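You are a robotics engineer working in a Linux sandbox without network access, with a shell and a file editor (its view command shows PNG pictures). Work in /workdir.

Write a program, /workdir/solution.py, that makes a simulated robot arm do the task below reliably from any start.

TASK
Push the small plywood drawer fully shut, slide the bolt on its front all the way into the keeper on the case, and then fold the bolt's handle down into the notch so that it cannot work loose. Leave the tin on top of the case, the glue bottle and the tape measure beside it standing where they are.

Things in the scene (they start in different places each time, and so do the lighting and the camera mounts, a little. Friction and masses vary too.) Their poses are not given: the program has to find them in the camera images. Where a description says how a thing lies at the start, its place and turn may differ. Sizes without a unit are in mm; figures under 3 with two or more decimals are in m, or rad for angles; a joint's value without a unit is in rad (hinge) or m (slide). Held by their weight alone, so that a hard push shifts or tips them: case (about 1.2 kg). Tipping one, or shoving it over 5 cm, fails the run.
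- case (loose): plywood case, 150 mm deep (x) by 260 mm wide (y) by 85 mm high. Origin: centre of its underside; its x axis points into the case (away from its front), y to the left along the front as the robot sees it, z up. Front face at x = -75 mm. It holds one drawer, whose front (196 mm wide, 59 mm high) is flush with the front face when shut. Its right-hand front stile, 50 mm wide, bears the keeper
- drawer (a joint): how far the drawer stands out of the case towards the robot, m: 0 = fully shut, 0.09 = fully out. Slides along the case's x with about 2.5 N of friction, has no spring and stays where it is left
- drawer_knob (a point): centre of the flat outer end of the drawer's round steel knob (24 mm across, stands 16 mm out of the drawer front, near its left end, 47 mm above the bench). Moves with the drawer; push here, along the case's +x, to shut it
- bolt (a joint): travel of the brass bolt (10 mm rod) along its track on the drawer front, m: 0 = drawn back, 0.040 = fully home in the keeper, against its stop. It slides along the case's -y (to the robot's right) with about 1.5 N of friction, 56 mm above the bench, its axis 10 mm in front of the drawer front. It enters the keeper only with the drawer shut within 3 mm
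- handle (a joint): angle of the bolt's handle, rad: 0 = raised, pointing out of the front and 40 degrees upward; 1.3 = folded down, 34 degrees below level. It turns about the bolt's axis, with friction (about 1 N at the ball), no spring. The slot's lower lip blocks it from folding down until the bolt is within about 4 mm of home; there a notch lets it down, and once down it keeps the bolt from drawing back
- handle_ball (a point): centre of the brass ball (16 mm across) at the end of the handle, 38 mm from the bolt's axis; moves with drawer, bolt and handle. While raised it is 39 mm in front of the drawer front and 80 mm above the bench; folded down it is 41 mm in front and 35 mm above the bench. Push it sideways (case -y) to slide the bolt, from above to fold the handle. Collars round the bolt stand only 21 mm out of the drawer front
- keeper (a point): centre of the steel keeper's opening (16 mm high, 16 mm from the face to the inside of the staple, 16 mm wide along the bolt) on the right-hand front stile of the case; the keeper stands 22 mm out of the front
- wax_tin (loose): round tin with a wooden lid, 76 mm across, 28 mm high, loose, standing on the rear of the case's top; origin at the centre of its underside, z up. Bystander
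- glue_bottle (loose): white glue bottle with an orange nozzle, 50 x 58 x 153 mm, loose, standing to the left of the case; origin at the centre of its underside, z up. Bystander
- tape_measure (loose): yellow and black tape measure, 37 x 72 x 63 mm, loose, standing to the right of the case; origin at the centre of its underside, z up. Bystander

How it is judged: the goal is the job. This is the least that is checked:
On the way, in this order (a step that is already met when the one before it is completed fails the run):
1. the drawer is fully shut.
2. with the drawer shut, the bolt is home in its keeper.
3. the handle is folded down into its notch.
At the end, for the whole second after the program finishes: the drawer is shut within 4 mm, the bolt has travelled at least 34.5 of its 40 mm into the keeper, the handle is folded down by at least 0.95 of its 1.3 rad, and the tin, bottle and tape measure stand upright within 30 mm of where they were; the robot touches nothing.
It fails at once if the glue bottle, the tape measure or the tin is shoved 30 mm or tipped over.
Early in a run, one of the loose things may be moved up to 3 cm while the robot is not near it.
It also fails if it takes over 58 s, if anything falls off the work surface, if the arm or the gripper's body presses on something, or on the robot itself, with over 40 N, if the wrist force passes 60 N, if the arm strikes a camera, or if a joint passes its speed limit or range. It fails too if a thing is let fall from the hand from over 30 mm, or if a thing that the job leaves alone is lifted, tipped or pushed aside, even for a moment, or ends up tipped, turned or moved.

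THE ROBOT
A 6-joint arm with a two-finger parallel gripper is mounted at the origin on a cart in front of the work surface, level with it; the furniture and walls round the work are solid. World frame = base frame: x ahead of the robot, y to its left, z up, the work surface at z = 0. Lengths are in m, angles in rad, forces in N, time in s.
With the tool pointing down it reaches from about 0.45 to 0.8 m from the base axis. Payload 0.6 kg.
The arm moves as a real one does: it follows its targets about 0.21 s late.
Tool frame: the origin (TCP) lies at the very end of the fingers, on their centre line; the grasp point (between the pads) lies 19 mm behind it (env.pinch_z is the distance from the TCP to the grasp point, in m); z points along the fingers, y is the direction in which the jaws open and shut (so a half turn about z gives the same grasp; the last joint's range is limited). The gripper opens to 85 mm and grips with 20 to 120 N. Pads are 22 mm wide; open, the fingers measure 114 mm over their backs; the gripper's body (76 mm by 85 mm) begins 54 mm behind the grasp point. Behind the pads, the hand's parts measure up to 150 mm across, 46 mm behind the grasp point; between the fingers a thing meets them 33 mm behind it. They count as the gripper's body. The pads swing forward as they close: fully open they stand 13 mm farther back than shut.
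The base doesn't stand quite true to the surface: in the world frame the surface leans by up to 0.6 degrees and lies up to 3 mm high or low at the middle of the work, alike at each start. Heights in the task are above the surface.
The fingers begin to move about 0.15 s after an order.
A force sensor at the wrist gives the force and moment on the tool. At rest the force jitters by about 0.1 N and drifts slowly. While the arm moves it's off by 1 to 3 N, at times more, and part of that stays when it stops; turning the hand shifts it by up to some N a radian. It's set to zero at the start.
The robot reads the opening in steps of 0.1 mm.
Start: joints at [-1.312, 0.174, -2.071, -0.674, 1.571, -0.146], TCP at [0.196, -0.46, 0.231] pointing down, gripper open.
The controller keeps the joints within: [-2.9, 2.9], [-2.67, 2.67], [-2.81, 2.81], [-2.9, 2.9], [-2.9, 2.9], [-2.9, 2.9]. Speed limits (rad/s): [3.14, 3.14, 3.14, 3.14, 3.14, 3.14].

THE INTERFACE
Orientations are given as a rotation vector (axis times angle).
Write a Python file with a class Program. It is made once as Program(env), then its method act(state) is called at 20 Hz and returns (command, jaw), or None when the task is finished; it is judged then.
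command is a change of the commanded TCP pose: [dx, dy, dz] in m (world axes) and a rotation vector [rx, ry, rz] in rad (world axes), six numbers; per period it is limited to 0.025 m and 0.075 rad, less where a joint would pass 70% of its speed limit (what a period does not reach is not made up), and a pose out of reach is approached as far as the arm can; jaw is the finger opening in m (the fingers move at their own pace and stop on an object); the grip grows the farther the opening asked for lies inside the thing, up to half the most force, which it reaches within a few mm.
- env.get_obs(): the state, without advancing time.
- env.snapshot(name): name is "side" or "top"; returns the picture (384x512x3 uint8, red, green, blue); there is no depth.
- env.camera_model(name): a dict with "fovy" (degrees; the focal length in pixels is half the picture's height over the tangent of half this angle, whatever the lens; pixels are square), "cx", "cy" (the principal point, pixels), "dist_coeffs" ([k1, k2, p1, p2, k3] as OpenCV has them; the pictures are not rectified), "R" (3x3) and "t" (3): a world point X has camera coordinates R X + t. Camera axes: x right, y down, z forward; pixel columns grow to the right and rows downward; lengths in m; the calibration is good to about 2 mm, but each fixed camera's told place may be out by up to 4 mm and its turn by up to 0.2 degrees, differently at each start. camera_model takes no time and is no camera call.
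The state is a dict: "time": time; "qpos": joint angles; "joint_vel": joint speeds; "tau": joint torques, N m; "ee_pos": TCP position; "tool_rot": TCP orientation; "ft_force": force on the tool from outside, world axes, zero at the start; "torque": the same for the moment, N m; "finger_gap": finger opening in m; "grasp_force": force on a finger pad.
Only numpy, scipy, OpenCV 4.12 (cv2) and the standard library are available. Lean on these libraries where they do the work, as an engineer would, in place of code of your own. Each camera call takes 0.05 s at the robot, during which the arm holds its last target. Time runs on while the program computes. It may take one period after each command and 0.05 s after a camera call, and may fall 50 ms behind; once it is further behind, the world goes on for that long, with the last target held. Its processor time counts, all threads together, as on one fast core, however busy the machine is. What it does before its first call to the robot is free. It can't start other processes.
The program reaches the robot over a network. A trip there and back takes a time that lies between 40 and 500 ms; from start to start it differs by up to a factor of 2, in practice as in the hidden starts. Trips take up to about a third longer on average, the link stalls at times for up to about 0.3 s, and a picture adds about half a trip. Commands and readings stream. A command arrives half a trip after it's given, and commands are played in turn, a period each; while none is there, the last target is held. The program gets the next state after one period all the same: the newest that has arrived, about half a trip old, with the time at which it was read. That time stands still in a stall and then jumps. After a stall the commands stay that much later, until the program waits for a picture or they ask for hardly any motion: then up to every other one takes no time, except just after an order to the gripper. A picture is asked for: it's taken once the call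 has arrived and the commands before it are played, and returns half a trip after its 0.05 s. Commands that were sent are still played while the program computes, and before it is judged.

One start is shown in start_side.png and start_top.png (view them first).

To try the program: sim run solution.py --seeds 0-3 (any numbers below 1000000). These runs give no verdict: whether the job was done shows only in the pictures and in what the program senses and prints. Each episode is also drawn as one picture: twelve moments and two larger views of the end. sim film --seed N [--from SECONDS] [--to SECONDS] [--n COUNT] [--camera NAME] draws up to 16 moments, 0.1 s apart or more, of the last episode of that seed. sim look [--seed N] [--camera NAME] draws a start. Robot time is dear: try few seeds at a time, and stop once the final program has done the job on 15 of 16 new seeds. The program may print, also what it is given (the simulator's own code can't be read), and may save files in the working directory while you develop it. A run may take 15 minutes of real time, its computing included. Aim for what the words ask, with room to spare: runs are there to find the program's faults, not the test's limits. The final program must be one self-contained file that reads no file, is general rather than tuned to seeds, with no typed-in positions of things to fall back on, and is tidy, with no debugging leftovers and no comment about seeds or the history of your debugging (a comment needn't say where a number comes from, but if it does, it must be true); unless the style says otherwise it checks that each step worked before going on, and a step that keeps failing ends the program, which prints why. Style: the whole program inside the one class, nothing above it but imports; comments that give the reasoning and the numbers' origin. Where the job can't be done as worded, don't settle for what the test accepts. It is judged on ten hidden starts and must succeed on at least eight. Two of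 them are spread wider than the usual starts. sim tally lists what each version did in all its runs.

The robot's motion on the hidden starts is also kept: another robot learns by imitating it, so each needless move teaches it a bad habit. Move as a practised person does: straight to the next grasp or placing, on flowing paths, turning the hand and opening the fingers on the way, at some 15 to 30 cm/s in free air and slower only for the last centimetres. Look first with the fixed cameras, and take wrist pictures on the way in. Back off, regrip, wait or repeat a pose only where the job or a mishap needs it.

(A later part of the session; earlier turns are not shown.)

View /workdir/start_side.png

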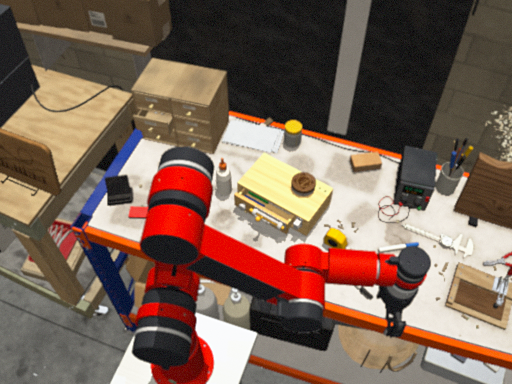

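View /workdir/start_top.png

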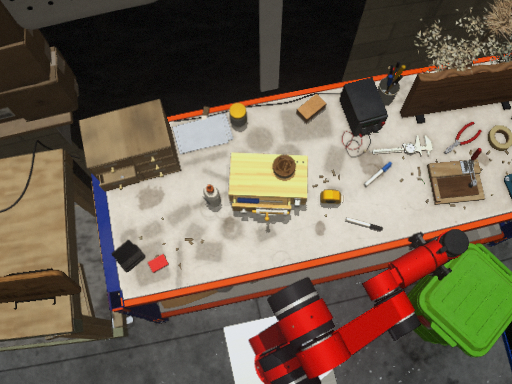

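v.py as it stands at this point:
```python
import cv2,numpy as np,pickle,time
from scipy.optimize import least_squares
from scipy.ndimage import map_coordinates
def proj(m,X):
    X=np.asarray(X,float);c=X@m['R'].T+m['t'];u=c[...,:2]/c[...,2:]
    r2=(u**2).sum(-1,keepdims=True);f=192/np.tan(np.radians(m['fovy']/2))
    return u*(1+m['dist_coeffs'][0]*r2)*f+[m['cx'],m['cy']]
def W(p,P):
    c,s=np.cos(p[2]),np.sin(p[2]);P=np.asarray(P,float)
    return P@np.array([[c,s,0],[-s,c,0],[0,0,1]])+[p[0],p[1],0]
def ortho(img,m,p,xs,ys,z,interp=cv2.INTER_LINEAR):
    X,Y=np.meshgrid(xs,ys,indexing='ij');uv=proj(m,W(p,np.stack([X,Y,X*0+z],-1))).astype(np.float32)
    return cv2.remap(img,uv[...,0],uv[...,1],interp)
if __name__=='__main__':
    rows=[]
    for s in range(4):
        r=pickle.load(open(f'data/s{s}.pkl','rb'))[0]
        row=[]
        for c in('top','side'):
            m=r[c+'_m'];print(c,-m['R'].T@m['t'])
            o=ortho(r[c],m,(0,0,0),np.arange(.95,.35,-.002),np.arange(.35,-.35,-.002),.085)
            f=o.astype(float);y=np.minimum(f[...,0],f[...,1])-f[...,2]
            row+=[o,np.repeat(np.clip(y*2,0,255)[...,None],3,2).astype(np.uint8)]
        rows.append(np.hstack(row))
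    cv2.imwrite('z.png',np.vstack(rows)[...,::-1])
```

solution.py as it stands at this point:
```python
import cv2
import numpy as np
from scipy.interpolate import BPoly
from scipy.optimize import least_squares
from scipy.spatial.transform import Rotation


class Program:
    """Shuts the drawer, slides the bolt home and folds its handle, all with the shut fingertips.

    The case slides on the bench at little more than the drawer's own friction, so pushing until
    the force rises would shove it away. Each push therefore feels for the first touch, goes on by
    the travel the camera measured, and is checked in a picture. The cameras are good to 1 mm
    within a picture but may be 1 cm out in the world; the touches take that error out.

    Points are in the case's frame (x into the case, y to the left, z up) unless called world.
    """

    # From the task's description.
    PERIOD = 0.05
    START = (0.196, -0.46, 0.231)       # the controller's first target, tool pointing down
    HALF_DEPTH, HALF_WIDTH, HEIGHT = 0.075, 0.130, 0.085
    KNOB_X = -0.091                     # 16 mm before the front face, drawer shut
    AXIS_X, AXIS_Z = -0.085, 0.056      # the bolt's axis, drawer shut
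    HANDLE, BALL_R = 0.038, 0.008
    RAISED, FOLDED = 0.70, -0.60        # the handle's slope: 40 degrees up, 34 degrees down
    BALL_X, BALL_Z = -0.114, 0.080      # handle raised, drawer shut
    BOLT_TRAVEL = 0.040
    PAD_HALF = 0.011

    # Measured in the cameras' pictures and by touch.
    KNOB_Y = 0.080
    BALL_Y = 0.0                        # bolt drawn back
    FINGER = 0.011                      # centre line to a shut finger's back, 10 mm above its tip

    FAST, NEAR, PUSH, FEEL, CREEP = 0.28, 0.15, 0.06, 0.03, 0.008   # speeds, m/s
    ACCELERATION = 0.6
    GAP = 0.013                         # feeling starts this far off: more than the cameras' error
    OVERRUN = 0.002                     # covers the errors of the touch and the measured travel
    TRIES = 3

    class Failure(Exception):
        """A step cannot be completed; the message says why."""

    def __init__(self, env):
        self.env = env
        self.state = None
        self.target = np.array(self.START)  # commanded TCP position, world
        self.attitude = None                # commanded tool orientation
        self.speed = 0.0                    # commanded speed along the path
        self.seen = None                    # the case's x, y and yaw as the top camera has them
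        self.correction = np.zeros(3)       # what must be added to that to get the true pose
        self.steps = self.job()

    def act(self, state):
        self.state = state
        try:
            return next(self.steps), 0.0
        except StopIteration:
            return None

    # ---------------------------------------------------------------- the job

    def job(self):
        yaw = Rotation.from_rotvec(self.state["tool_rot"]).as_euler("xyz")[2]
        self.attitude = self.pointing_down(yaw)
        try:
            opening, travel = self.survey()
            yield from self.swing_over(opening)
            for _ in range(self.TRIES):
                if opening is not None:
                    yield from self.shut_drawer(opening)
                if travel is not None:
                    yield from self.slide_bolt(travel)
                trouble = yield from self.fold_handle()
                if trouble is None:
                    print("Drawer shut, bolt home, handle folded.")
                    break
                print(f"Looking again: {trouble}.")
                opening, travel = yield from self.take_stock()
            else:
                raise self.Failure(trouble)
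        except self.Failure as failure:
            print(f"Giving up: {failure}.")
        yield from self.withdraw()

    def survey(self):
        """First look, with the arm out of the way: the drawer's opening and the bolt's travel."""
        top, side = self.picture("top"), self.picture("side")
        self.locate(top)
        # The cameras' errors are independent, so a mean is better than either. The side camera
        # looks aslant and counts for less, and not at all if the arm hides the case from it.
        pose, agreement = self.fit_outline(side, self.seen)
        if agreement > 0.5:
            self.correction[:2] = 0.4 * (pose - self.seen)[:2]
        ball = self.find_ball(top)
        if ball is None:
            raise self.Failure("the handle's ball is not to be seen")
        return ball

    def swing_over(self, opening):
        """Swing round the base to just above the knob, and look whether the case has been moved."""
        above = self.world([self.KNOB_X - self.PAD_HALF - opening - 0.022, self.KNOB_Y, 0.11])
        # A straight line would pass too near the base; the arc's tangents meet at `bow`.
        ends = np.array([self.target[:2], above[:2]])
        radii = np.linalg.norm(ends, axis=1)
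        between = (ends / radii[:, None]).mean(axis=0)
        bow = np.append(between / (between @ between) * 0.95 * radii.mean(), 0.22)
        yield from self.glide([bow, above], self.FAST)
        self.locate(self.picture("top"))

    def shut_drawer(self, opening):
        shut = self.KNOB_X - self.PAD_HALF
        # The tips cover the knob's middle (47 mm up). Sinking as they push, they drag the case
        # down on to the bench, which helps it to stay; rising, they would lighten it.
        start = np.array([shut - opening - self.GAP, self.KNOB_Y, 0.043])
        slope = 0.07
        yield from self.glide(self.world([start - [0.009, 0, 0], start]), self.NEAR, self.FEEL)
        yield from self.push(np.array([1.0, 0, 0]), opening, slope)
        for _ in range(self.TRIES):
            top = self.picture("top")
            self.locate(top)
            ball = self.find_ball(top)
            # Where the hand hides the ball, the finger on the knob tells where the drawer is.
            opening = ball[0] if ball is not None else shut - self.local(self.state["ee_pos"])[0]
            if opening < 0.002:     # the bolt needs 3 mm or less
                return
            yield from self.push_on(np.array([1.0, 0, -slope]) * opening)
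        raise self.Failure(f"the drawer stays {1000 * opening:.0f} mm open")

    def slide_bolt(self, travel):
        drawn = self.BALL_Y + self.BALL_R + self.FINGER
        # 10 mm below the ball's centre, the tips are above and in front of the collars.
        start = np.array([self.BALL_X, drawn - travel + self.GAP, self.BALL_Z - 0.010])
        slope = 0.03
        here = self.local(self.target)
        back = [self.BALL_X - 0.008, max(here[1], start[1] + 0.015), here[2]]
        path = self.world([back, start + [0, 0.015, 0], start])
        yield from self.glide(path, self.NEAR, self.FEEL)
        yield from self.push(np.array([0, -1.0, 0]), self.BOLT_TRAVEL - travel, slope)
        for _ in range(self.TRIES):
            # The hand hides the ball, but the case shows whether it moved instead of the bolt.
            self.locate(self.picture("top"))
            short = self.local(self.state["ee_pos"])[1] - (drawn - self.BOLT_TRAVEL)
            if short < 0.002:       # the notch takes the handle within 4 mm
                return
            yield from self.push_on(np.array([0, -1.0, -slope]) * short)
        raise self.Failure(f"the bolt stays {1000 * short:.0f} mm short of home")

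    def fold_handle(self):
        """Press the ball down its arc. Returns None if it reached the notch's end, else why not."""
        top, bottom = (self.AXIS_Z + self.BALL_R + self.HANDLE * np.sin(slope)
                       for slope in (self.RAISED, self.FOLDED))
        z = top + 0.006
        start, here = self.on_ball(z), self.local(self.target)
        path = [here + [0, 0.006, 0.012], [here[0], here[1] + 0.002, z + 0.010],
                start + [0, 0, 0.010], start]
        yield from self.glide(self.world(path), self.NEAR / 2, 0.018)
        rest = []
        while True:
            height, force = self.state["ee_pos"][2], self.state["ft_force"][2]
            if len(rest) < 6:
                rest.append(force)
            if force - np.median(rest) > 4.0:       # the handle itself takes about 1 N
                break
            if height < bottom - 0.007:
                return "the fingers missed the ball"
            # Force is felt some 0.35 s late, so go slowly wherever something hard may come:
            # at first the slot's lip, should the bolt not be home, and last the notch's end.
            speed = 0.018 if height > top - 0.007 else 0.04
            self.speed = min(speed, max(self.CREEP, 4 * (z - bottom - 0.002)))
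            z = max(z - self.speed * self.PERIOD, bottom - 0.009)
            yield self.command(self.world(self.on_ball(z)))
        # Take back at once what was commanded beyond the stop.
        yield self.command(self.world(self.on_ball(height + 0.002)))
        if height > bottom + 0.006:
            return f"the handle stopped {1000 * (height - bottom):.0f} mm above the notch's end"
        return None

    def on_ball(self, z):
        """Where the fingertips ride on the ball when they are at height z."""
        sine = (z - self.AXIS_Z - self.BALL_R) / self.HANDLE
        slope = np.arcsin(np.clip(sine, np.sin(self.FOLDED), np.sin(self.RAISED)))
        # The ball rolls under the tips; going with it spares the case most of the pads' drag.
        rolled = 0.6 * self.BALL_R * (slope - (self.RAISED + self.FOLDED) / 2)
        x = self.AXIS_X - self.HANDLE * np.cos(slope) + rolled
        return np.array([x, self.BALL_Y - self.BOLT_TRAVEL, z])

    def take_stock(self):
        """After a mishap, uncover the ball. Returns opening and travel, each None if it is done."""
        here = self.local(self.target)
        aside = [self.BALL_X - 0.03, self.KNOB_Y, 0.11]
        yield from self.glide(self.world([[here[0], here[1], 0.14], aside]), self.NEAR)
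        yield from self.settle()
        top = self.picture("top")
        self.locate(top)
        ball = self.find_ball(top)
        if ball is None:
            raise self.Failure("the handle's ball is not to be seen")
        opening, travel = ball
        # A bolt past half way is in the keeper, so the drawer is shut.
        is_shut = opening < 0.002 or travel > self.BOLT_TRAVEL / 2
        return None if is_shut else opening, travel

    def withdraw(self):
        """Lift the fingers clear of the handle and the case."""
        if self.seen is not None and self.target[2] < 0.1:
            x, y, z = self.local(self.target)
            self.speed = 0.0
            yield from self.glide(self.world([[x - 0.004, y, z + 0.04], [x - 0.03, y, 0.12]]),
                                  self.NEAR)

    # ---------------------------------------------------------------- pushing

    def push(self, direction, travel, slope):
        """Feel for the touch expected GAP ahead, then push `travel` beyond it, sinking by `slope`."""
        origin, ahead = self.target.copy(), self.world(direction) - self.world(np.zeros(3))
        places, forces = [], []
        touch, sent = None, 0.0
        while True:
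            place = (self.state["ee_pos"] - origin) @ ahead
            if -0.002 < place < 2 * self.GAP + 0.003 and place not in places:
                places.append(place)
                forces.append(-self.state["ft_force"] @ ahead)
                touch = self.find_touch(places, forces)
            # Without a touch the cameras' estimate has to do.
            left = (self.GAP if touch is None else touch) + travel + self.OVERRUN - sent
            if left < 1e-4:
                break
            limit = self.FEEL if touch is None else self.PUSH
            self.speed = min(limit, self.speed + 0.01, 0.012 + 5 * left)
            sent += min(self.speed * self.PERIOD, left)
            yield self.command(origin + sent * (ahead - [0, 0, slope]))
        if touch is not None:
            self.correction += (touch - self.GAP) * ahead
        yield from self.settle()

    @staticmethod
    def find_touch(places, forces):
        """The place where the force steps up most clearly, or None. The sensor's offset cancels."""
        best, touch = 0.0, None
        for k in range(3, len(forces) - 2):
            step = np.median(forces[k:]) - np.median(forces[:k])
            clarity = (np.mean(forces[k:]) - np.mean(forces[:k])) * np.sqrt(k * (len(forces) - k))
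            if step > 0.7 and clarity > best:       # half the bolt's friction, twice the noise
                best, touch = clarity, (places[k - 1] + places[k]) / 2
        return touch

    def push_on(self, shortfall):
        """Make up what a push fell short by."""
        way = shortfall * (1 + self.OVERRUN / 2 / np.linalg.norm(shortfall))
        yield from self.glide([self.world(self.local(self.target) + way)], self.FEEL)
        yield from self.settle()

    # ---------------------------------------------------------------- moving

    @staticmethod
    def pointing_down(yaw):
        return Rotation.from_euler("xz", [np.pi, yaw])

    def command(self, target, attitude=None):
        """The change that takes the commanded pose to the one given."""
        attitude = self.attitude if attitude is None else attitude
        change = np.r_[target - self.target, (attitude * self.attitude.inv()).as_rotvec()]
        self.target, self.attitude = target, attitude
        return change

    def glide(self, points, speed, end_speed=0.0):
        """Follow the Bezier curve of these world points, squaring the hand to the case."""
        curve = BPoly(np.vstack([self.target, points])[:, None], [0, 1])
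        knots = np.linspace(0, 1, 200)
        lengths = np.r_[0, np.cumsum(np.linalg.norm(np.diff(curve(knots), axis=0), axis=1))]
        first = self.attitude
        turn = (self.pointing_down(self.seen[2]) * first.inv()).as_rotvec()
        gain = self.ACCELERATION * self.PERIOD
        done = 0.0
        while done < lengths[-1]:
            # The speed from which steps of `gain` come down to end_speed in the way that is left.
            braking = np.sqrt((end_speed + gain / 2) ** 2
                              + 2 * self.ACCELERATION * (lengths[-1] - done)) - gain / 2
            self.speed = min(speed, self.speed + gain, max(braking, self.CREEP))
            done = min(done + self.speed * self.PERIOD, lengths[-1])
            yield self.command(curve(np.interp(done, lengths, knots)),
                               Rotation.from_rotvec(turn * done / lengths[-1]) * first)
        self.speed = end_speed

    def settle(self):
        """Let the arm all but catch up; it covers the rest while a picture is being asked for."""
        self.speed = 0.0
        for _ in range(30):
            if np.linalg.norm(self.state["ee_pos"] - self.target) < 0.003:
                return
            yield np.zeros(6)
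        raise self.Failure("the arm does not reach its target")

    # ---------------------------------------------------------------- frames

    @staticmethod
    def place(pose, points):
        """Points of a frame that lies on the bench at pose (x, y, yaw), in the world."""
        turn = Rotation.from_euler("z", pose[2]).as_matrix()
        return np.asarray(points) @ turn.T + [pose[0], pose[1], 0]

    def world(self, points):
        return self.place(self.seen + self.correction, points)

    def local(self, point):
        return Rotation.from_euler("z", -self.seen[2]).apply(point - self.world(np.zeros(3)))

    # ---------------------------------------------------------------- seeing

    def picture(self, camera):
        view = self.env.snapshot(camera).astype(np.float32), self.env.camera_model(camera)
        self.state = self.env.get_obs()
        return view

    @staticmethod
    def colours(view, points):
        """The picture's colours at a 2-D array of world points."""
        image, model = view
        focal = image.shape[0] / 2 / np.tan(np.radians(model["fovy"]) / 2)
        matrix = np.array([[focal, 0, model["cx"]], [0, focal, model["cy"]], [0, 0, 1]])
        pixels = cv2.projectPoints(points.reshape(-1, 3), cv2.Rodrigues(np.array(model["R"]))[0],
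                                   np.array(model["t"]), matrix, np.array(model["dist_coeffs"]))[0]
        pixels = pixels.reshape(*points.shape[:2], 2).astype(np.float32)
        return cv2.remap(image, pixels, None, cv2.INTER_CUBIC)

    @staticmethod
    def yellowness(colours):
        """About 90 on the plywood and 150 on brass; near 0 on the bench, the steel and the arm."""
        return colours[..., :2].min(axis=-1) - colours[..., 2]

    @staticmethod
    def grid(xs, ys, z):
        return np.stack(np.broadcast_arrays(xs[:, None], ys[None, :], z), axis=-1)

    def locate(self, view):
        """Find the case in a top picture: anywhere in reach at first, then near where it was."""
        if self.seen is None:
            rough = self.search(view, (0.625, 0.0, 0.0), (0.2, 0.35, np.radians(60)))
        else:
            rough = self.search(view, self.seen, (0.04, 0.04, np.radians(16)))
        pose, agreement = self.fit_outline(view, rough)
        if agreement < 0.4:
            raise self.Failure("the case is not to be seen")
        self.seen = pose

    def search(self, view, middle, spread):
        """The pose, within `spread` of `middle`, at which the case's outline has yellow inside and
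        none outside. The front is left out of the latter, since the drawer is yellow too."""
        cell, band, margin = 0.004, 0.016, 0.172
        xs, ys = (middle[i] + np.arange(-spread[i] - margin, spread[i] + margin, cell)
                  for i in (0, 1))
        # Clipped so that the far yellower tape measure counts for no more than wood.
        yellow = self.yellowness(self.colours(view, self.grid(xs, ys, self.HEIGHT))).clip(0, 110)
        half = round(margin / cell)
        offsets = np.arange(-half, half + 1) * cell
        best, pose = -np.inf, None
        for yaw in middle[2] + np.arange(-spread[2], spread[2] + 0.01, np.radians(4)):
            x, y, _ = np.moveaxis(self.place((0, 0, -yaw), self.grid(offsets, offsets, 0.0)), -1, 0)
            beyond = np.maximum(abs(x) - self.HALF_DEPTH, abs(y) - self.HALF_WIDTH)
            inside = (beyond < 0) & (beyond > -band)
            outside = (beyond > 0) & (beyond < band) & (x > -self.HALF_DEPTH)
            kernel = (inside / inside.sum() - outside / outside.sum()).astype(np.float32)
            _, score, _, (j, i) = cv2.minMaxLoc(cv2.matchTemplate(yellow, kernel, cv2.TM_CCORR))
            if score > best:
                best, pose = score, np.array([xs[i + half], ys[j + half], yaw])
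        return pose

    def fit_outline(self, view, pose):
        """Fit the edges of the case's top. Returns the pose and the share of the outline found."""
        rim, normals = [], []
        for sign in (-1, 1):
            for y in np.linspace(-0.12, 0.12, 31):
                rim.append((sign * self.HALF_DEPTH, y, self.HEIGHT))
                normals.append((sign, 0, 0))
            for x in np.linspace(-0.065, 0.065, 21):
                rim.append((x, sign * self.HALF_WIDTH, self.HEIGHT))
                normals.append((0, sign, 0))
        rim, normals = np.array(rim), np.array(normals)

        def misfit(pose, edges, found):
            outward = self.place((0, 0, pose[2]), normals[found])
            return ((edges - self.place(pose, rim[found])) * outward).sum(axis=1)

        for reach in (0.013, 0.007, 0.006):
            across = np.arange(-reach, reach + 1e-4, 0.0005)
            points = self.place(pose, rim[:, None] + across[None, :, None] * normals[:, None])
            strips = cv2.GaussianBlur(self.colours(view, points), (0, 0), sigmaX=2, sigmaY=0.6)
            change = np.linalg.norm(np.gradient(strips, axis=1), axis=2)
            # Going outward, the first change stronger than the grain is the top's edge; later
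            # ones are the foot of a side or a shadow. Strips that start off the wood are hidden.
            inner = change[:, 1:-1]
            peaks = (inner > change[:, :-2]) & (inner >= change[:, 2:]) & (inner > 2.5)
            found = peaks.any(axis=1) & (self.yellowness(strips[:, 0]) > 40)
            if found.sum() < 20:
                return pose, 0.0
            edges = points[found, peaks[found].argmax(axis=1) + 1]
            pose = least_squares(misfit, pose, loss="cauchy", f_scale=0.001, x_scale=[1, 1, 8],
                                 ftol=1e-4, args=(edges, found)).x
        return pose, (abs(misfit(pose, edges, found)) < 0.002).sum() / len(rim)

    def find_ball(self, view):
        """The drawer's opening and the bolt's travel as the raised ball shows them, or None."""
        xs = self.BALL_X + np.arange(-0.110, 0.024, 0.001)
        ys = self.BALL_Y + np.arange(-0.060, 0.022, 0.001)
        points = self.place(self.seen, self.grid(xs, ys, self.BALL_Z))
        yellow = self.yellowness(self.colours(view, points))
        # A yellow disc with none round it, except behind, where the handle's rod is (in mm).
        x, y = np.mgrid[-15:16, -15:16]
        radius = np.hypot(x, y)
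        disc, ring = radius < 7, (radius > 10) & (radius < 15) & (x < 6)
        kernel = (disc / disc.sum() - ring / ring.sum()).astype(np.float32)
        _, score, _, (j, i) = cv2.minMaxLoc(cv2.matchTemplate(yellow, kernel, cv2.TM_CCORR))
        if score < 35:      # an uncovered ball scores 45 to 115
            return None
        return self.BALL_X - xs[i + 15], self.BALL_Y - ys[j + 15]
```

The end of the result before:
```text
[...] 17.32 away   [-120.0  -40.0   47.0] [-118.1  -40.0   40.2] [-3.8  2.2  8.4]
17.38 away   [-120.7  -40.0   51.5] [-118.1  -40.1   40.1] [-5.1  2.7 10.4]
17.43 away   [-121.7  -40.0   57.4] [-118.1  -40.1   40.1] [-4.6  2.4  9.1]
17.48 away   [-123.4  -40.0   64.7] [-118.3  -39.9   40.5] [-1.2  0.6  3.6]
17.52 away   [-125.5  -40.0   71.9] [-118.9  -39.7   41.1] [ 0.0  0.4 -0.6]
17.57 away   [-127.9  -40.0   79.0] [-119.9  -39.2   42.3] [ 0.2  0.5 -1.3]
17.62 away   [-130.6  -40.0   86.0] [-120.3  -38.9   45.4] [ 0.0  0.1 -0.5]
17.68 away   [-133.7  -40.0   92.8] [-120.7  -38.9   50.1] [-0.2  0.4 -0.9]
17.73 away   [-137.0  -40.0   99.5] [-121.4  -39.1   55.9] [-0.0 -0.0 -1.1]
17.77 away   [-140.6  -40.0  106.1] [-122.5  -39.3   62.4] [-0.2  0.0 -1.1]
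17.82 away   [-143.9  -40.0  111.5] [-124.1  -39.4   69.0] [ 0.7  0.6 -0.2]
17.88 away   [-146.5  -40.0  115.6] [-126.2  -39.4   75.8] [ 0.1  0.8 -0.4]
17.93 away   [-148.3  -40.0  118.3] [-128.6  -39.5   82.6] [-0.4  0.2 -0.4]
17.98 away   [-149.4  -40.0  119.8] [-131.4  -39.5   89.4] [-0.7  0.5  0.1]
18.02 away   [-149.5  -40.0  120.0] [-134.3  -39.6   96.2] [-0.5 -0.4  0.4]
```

```bash
cd /workdir; cat > pf.py <<'E'
import pickle,sys,numpy as np,cv2
files=sys.argv[1:];H=150;Wd=520;im=np.full((H*len(files),Wd*3,3),255,np.uint8)
for r,f in enumerate(files):
    log,_,_=pickle.load(open(f,'rb'))
    for c,phs in enumerate((('drawer',),('bolt',),('fold','away'))):
        idx=[i for i,l in enumerate(log) if l[0] in phs]
        if not idx:continue
        n=idx[0]
        while n+1<len(log) and log[n+1][0] in phs:n+=1
        L=log[idx[0]:n+8];p=L[0][3];co,s=np.cos(p[2]),np.sin(p[2]);M=np.array([[co,s,0],[-s,co,0],[0,0,1]])
        F=np.array([M@l[2]['ft_force'] for l in L]);t=np.array([l[2]['time'] for l in L]);t-=t[0]
        y0=r*H+90
        for g in range(-4,9,2):cv2.line(im,(c*Wd,y0-g*11),(c*Wd+Wd-10,y0-g*11),(120,)*3 if g==0 else (220,)*3,1)
        for k,col in enumerate(((0,0,255),(0,150,0),(255,0,0))):
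            cv2.polylines(im,[np.c_[c*Wd+t*100,y0-F[:,k]*11].astype(np.int32)],False,col,1,cv2.LINE_AA)
cv2.imwrite('z.png',im)
E
python3 pf.py $(grep -o 'data/d_.*' out.txt)
```

View /workdir/z.png

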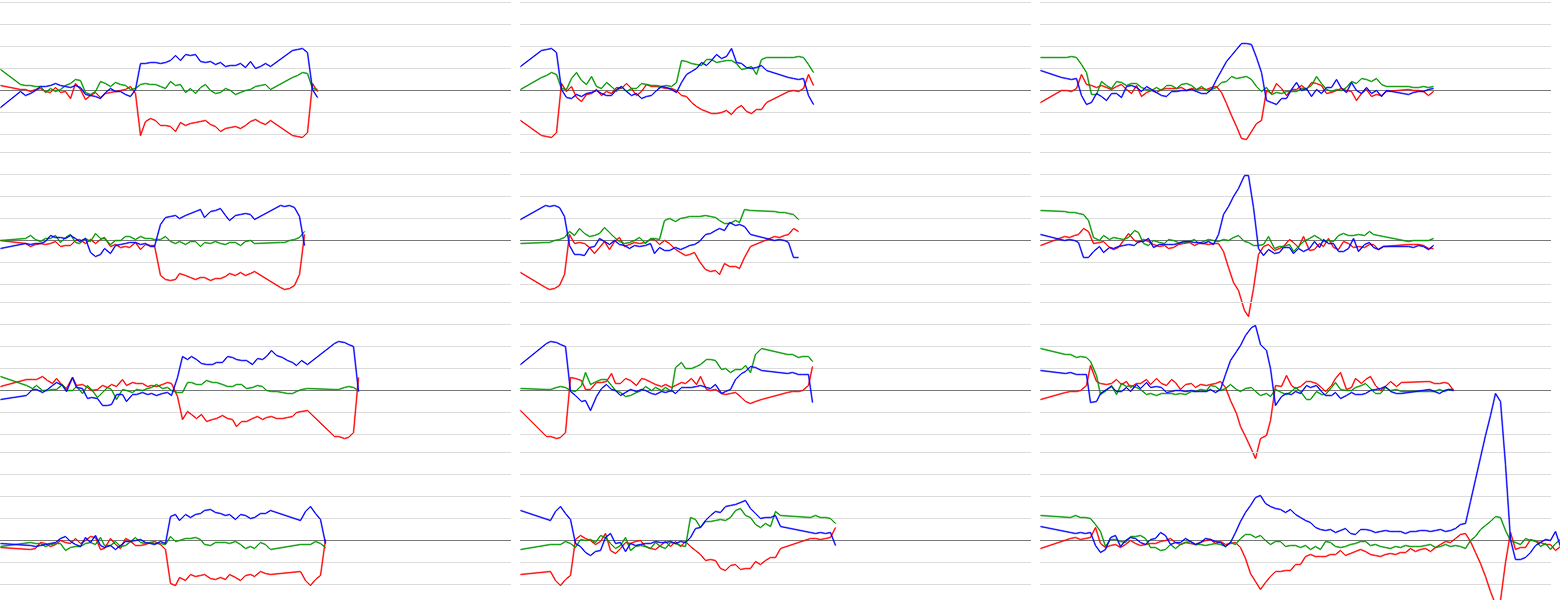

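```bash
cd /workdir; python3 - <<'E'
s=open('solution.py').read()
def rep(a,b):
    global s
    assert s.count(a)==1,a
    s=s.replace(a,b)
def between(a,b,new):
    global s
    i=s.index(a);j=s.index(b,i);s=s[:i]+new+s[j:]
between("    # Measured in the cam","    ACCELERATION",'''    # Measured in the cameras' pictures and by touch.
    KNOB_Y = 0.080
    BALL_Y = 0.001                      # bolt drawn right back
    FINGER = 0.012                      # centre line to a shut finger's back, 10 mm above its tip
    BENCH = -0.0015                     # the surface's height in the world, the same at each start

    FAST, NEAR, PUSH, FEEL, CREEP = 0.28, 0.15, 0.06, 0.03, 0.005   # speeds, m/s
''')
rep("self.shut_drawer(opening)\n","self.shut_drawer(opening, travel)\n")
rep('''                if travel is not None:
                    yield from self.slide_bolt(travel)
''','''                yield from self.slide_bolt(travel)
''')
between("    def shut_drawer","    def take_stock",'''    def shut_drawer(self, opening, travel):
        shut = self.KNOB_X - self.PAD_HALF
        # The tips cover the knob's middle (47 mm up). Sinking as they push, they drag the case
        # down on to the bench, which helps it to stay; rising, they would lighten it.
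        way = np.array([1.0, 0, -0.07])
        start = np.array([shut - opening - self.GAP, self.KNOB_Y, 0.043])
        path = [start + [-0.009, 0, 0.035], start + [-0.009, 0, 0], start]
        yield from self.glide(self.world(path), self.NEAR, self.FEEL)
        yield from self.push(way, opening)

        def still_open(view):
            # The ball tells, unless the hand hides it; then the finger on the knob does.
            ball = self.find_ball(view)
            if ball is not None and abs(ball[1] - travel) < 0.004:
                return ball[0]
            return shut - self.local(self.state["ee_pos"])[0]

        yield from self.see_home("drawer", way, still_open)

    def slide_bolt(self, travel):
        drawn = self.BALL_Y + self.BALL_R + self.FINGER
        # Barely sinking, and along the ball's arc: more would rub the handle on the slot's lip.
        way = np.array([-0.008, -1.0, -0.010])
        # 10 mm below the ball's centre, the tips are above and in front of the collars.
        start = np.array([self.BALL_X, drawn - travel + self.GAP, self.BALL_Z - 0.010])
        _, y, z = self.local(self.target)
        path = [[self.BALL_X - 0.008, y, z], start + [0, 0.015, 0], start]
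        yield from self.glide(self.world(path), self.NEAR, self.FEEL)
        yield from self.push(way, self.BOLT_TRAVEL - travel)
        # The hand hides the ball, but the picture shows whether the case moved, not the bolt.
        home = drawn - self.BOLT_TRAVEL
        yield from self.see_home("bolt", way, lambda _: self.local(self.state["ee_pos"])[1] - home)

    def fold_handle(self):
        """Press the ball down its arc. Returns None if it reached the notch's end, else why not."""
        top, bottom = (self.AXIS_Z + self.BALL_R + self.HANDLE * np.sin(slope)
                       for slope in (self.RAISED, self.FOLDED))
        z = top + 0.005
        start, here = self.on_ball(z), self.local(self.target)
        path = [here + [0, 0.012, 0.003], [here[0], here[1] + 0.003, z + 0.014],
                start + [0, 0, 0.010], start]
        yield from self.glide(self.world(path), self.NEAR * 0.6, 0.02)
        in_air = []
        while True:
            height, force = self.local(self.state["ee_pos"])[2], self.state["ft_force"][2]
            if len(in_air) < 8:
                in_air.append(force)
            arrived = height < bottom + 0.005
            # The handle takes about 1 N, and more high on its arc, where the pads drag.
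            blocked = force - np.median(in_air) > (2.5 if arrived else 5.0)
            if blocked or height < bottom - 0.006:
                break
            # Force is felt some 0.35 s late, so go slowly wherever something hard may come:
            # at first the slot's lip, should the bolt not be home, and last the notch's end.
            limit = 0.02 if height > top - 0.005 else 0.045
            self.speed = min(limit, max(self.CREEP, 6 * (z - bottom - 0.0005)))
            z -= self.speed * self.PERIOD
            if z < bottom - 0.012:
                raise self.Failure("the arm does not follow")
            yield self.command(self.world(self.on_ball(z)))
        # Take back at once what was commanded beyond the stop.
        yield self.command(self.world(self.on_ball(height + 0.002)))
        if not blocked:
            return "the fingers missed the ball"
        if not arrived:
            return f"the handle stopped {1000 * (height - bottom):.0f} mm above the notch's end"
        return None

    def on_ball(self, z):
        """Where the fingertips ride on the ball when they are at height z."""
        sine = (z - self.AXIS_Z - self.BALL_R) / self.HANDLE
        slope = np.arcsin(np.clip(sine, np.sin(self.FOLDED), np.sin(self.RAISED)))
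        # Above level, a pad that held the ball back would wedge the handle. The ball rolls 8 mm
        # a radian under the tips; moving out half as fast again, they draw it along instead.
        ahead = 1.5 * self.BALL_R * max(slope, 0.0) - 0.004
        x = self.AXIS_X - self.HANDLE * np.cos(slope) + ahead
        return np.array([x, self.BALL_Y - self.BOLT_TRAVEL, z])

''')
rep("Returns opening and travel, each None if it is done.","Returns the opening (None if shut) and the travel.")
rep("is_shut = opening < 0.002 or","is_shut = opening < self.CLOSE or")
rep("    TRIES = 3\n","    CLOSE = 0.0025                      # counts as home: the bolt allows 3 mm, the notch 4 mm\n    TRIES = 3\n")
between("    def push(self","        places, forces = [], []",'''    def push(self, way, travel):
        """Move along `way`, feel for the touch expected GAP ahead, and push `travel` beyond it."""
        origin, way = self.target.copy(), self.world(way) - self.world(np.zeros(3))
        ahead = way * [1, 1, 0]
''')
rep("origin + sent * (ahead - [0, 0, slope])","origin + sent * way")
between("    def push_on","    # ------",'''    def see_home(self, name, way, shortfall):
        """Check a push in a top picture, by the function `shortfall`, and make up what is missing."""
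        before = np.inf
        for _ in range(self.TRIES + 1):
            view = self.picture("top")
            self.locate(view)
            short = shortfall(view)
            stuck = short > before - 0.001
            # Within the measure's error of home, a part that goes no farther is at its stop.
            if short < self.CLOSE or (stuck and short < 2 * self.CLOSE):
                return
            if stuck:
                break
            before = short
            more = min(short + self.OVERRUN / 2, 0.010)     # little, for the case may give instead
            yield from self.glide([self.world(self.local(self.target) + more * way)], self.FEEL)
            yield from self.settle()
        raise self.Failure(f"the {name} stays {1000 * short:.0f} mm short of home")

''')
rep('''    @staticmethod
    def place(pose, points):''','''    def place(self, pose, points):''')
rep("        return np.asarray(points) @ turn.T + [pose[0], pose[1], 0]","        return np.asarray(points) @ turn.T + [pose[0], pose[1], self.BENCH]")
rep("self.place((0, 0, pose[2]), normals[found])",'Rotation.from_euler("z", pose[2]).apply(normals[found])')
between("        xs = self.BALL_X + np.ar","        kernel = (disc",'''        cell, half = 0.0005, 30
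        xs = self.BALL_X + np.arange(-0.110, 0.024, cell)
        ys = self.BALL_Y + np.arange(-0.062, 0.020, cell)
        points = self.place(self.seen, self.grid(xs, ys, self.BALL_Z))
        yellow = self.yellowness(self.colours(view, points))
        # A yellow disc with none round it, except behind, where the handle's rod is.
        x, y = np.mgrid[-half:half + 1, -half:half + 1] * cell
        radius = np.hypot(x, y)
        disc, ring = radius < 0.007, (radius > 0.010) & (radius < 0.015) & (x < 0.006)
''')
rep("        return self.BALL_X - xs[i + 15], self.BALL_Y - ys[j + 15]","        # On a shut drawer the ball is seen about 0.7 mm too far in.\n        return self.BALL_X - xs[i + half] + 0.0007, self.BALL_Y - ys[j + half]")
open('solution.py','w').write(s)
E
cat solution.py wrap.txt > dev.py; sim run dev.py --seeds 2,3,6,7 | tee out.txt; python3 pf.py $(grep -o 'data/d_.*' out.txt)
```

View /workdir/z.png

```text
seed 2: ran (15.16 s, 0.1 s of it while the program computed)
  peaks (forces smoothed over 0.04 s; joint_speed as a share of its limit): {'wrist_N': 7.39, 'joint_speed': 0.18}
  printed:
      0.28  fit [ 681.7 -101.8   85.5] 0.9 corr [0. 0.] tcp None
      0.28  fit [679.7 -96.2  91.6] 0.76 corr [0. 0.] tcp [-515.4 -312.4  224.6]
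         ball [63.7  5.5]
      2.93 swing fit [ 681.6 -101.8   85.1] 0.82 corr [-0.8  2.2] tcp [-188.5   72.3  113.8]
         touch err -4.9
      5.59 drawer fit [ 681.8 -101.8   86.2] 0.8 corr [-5.6  1.8] tcp [-100.6   80.6   38. ]
         ball [0.7 6. ]
         touch err 2.8
      8.06 bolt fit [ 682.4 -102.5   92.9] 0.78 corr [-5.4 -1. ] tcp [-114.6  -18.4   69.6]
         fold stop [-119.5  -39.    41.6] 11.4083
    Drawer shut, bolt home, handle folded.
      13.82 peek fit [ 682.8 -103.    95.1] 0.79 corr [-5.4 -1. ] tcp [-159.9  100.7  199.8]
         ball [14.7 31.5]
    data/d_1799222276507048.pkl
seed 3: ran (15.82 s, 0.16 s of it while the program computed)
  peaks (forces smoothed over 0.04 s; joint_speed as a share of its limit): {'wrist_N': 9.48, 'joint_speed': 0.2}
  printed:
      0.34  fit [ 600.7  -30.9 -185.9] 0.88 corr [0. 0.] tcp None
      0.34  fit [ 599.6  -31.4 -180.6] 0.86 corr [0. 0.] tcp [-322.  -488.9  224.8]
         ball [43.2  4.5]
      3.45 swing fit [ 600.7  -30.9 -184.5] 0.79 corr [-0.4 -0.2] tcp [-164.5   76.3  112.3]
         touch err 0.1
      6.04 drawer fit [ 601.2  -30.8 -190.5] 0.69 corr [-0.4 -0.2] tcp [-101.2   79.8   39.2]
         ball [-0.8  5.5]
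         touch err -4.0
      8.38 bolt fit [ 601.6  -32.1 -182.7] 0.77 corr [0.4 3.7] tcp [-114.5  -18.1   70. ]
         fold stop [-119.3  -38.9   41.1] 11.875
    Drawer shut, bolt home, handle folded.
      14.42 peek fit [ 601.6  -32.3 -181.4] 0.69 corr [0.4 3.7] tcp [-159.5  100.5  200. ]
         ball [13.2 38. ]
    data/d_1799222276507119.pkl
seed 6: ran (15.17 s, 0.11 s of it while the program computed)
  peaks (forces smoothed over 0.04 s; joint_speed as a share of its limit): {'wrist_N': 9.33, 'joint_speed': 0.18}
  printed:
      0.33  fit [ 661.  -171.3 -426.1] 0.88 corr [0. 0.] tcp None
      0.33  fit [ 661.9 -168.5 -426. ] 0.86 corr [0. 0.] tcp [-307.  -453.4  224.8]
         ball [36.7  1. ]
      3.20 swing fit [ 661.  -171.  -425.7] 0.71 corr [0.4 1.1] tcp [-159.4   73.9  112.1]
         touch err -2.9
      5.55 drawer fit [ 662.  -170.4 -431.3] 0.65 corr [-2.3  2.3] tcp [-101.6   79.3   39.9]
         ball [0.2 2. ]
         touch err 0.5
      8.04 bolt fit [ 662.  -171.9 -434.2] 0.75 corr [-2.5  1.8] tcp [-114.4  -18.9   70. ]
         fold stop [-119.6  -38.6   41.7] 11.3417
    Drawer shut, bolt home, handle folded.
      13.82 peek fit [ 662.4 -171.3 -429.7] 0.69 corr [-2.5  1.8] tcp [-159.4  100.1  200. ]
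         ball [16.7 40. ]
    data/d_1799222276960438.pkl
seed 7: ran (16.73 s, 0.14 s of it while the program computed)
  peaks (forces smoothed over 0.04 s; joint_speed as a share of its limit): {'wrist_N': 8.53, 'joint_speed': 0.23}
  printed:
      0.32  fit [ 600.    34.5 -432. ] 0.87 corr [0. 0.] tcp None
      0.32  fit [ 593.    34.8 -424.8] 0.79 corr [0. 0.] tcp [-160.9 -609.8  224.7]
         ball [65.2  7. ]
      3.84 swing fit [ 600.2   34.8 -434. ] 0.88 corr [-2.8  0.1] tcp [-182.9   74.2  112.8]
         touch err 1.5
      6.83 drawer fit [ 601.2   35.  -437.1] 0.73 corr [-1.4 -0.5] tcp [-101.9   80.    37.6]
         ball [-0.3  8. ]
         touch err 2.1
      9.32 bolt fit [ 601.1   34.1 -436. ] 0.82 corr [-2.3 -2.4] tcp [-114.2  -18.6   70.1]
         fold stop [-119.4  -38.4   40.7] 12.8167
    Drawer shut, bolt home, handle folded.
      15.34 peek fit [ 601.1   33.8 -429.7] 0.88 corr [-2.3 -2.4] tcp [-159.2  101.4  200.2]
         ball [12.7 43. ]
    data/d_1799222276889571.pkl
seed 2 drawn, picture: /workdir/pics/film_15_2.png
seed 3 drawn, picture: /workdir/pics/film_15_3.png
seed 6 drawn, picture: /workdir/pics/film_15_6.png
seed 7 drawn, picture: /workdir/pics/film_15_7.png
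4 run
```

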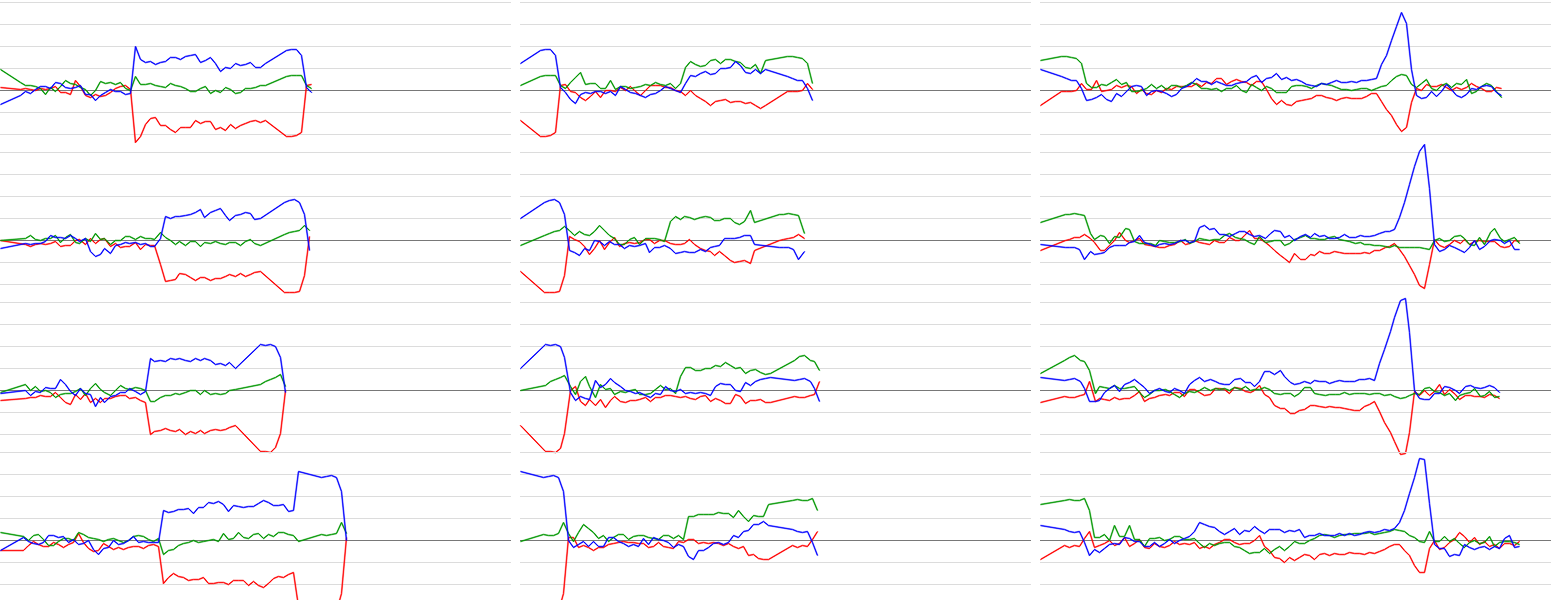

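```bash
cd /workdir; cp out.txt out_a.txt; cat > endv.py <<'E'
import pickle,sys,cv2,numpy as np
from solution import Program
from v import proj
T=[]
for f in sys.argv[1:]:
    log,pics,_=pickle.load(open(f,'rb'));row=[];S=0
    P=Program(None);vt=(pics[-1][2].astype(np.float32),pics[-1][3]);P.locate(vt);vs=(pics[-2][2].astype(np.float32),pics[-2][3])
    for v,p in((vt,P.seen),(vs,P.fit_outline(vs,P.seen)[0])):
        c=proj(v[1],P.place(p,[-.09,-.03,.05]));k=6
        o=cv2.warpAffine(v[0],np.array([[k,0,200-k*c[0]],[0,k,130-k*c[1]]]),(400,260),flags=cv2.INTER_CUBIC).clip(0,255).astype(np.uint8)
        for a,col in((.7,(255,0,255)),(-.25,(0,255,255)),(-.6,(0,200,0))):
            u=(proj(v[1],P.place(p,[-.085-.038*np.cos(a),-.04,.056+.038*np.sin(a)]))-c)*k+[200,130];cv2.drawMarker(o,tuple(u.round().astype(int)),col,0,8)
        row.append(o)
    T.append(np.hstack(row))
cv2.imwrite('z.png',np.vstack([np.hstack(T[i:i+2]) for i in range(0,len(T),2)])[...,::-1])
E
python3 endv.py $(grep -o 'data/d_.*' out.txt)
cat dev.py > fault.py; cat >> fault.py <<'E'
Dev=Program
class Program(Dev):
    n=0
    def survey(s):
        o,t=super().survey();s.seen=s.seen+[.022,-.02,.08];return o-.008,t
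    def slide_bolt(s,t):
        s.n+=1;return super().slide_bolt(t)
    def push(s,w,t): return super().push(w,t-(.012 if s.n==1 else 0))
    def see_home(s,name,*a):
        if name=='bolt' and s.n==1:return
        yield from super().see_home(name,*a)
E
sim run fault.py --seeds 8-9 | tee out.txt
```

View /workdir/z.png

```text
seed 8: ran (30.64 s, 0.15 s of it while the program computed)
  peaks (forces smoothed over 0.04 s; joint_speed as a share of its limit): {'wrist_N': 9.7, 'joint_speed': 0.22}
  printed:
      0.43  fit [587.4  13.3 231.2] 0.9 corr [0. 0.] tcp None
      0.43  fit [587.2   7.2 237.1] 0.67 corr [0. 0.] tcp [-489.6 -356.6  224.7]
         ball [42.2  5. ]
      3.27 swing fit [587.3  13.2 229.4] 0.8 corr [-0.1 -2.4] tcp [-146.9   36.4  113.1]
         touch err -6.4
      5.67 drawer fit [587.6  13.4 229.2] 0.81 corr [-6.3 -3.9] tcp [-100.3   80.1   40.2]
         ball [6.7 5.5]
      6.42 drawer fit [587.5  13.3 227.9] 0.8 corr [-6.3 -3.9] tcp [-92.7  80.2  39.8]
         ball [-0.8  5. ]
         touch err -3.4
         fold stop [-120.4  -40.3   75.9] 10.425
    Looking again: the handle stopped 35 mm above the notch's end.
      12.18 fold fit [587.9  13.4 227.3] 0.85 corr [-7.1 -0.5] tcp [-143.7   79.6  110.5]
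         ball [ 0.2 29. ]
         touch err -1.7
      14.32 bolt fit [587.6  13.4 227.4] 0.83 corr [-7.4  1.1] tcp [-113.4  -20.7   69.9]
         fold stop [-119.6  -38.7   36.2] 18.675
    Looking again: the fingers missed the ball.
      20.62 fold fit [592.3  14.5 233. ] 0.85 corr [-7.4  1.1] tcp [-147.8   80.4  110.5]
         ball [12.2 32.5]
         touch err 0.0
      22.77 bolt fit [592.2  14.6 231.8] 0.8 corr [-7.4  1.1] tcp [-113.6  -20.9   70.1]
         fold stop [-119.4  -39.1   39.5] 26.5667
    Drawer shut, bolt home, handle folded.
      29.22 peek fit [592.3  14.5 234. ] 0.79 corr [-7.4  1.1] tcp [-159.5  100.5  200.1]
         ball [12.2 32.5]
    data/d_1799222345505635.pkl
seed 9: ran (14.29 s, 0.09 s of it while the program computed)
  peaks (forces smoothed over 0.04 s; joint_speed as a share of its limit): {'wrist_N': 9.82, 'joint_speed': 0.33}
  printed:
      0.35  fit [580.    8.6 671.8] 0.94 corr [0. 0.] tcp None
      0.35  fit [567.4  12.9 679.9] 0.86 corr [0. 0.] tcp [-583.4 -129.4  224.9]
         ball [44.2  7. ]
      2.84 swing fit [580.    8.5 671.7] 0.94 corr [-5.1  1.7] tcp [-164.8   32.2  113.8]
         touch err -10.6
      5.09 drawer fit [579.9   8.5 672.8] 0.82 corr [-13.3  -4.9] tcp [-99.7  80.2  40.4]
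         ball [6.2 7. ]
      5.74 drawer fit [579.7   8.3 673.1] 0.82 corr [-13.3  -4.9] tcp [-92.9  80.2  39.9]
         ball [-0.8  6.5]
         touch err 0.8
         fold stop [-120.8  -40.8   76.4] 9.7917
    Looking again: the handle stopped 35 mm above the notch's end.
      11.44 fold fit [580.1   9.1 665.6] 0.88 corr [-12.8  -5.5] tcp [-144.5   77.7  110.9]
         ball None
    Giving up: the handle's ball is not to be seen.
      12.94 peek fit [580.1   9.1 666. ] 0.89 corr [-12.8  -5.5] tcp [-159.6  100.2  199.9]
         ball None
    data/d_1799222345529990.pkl
seed 8 drawn, picture: /workdir/pics/film_17_8.png
seed 9 drawn, picture: /workdir/pics/film_17_9.png
2 run
```

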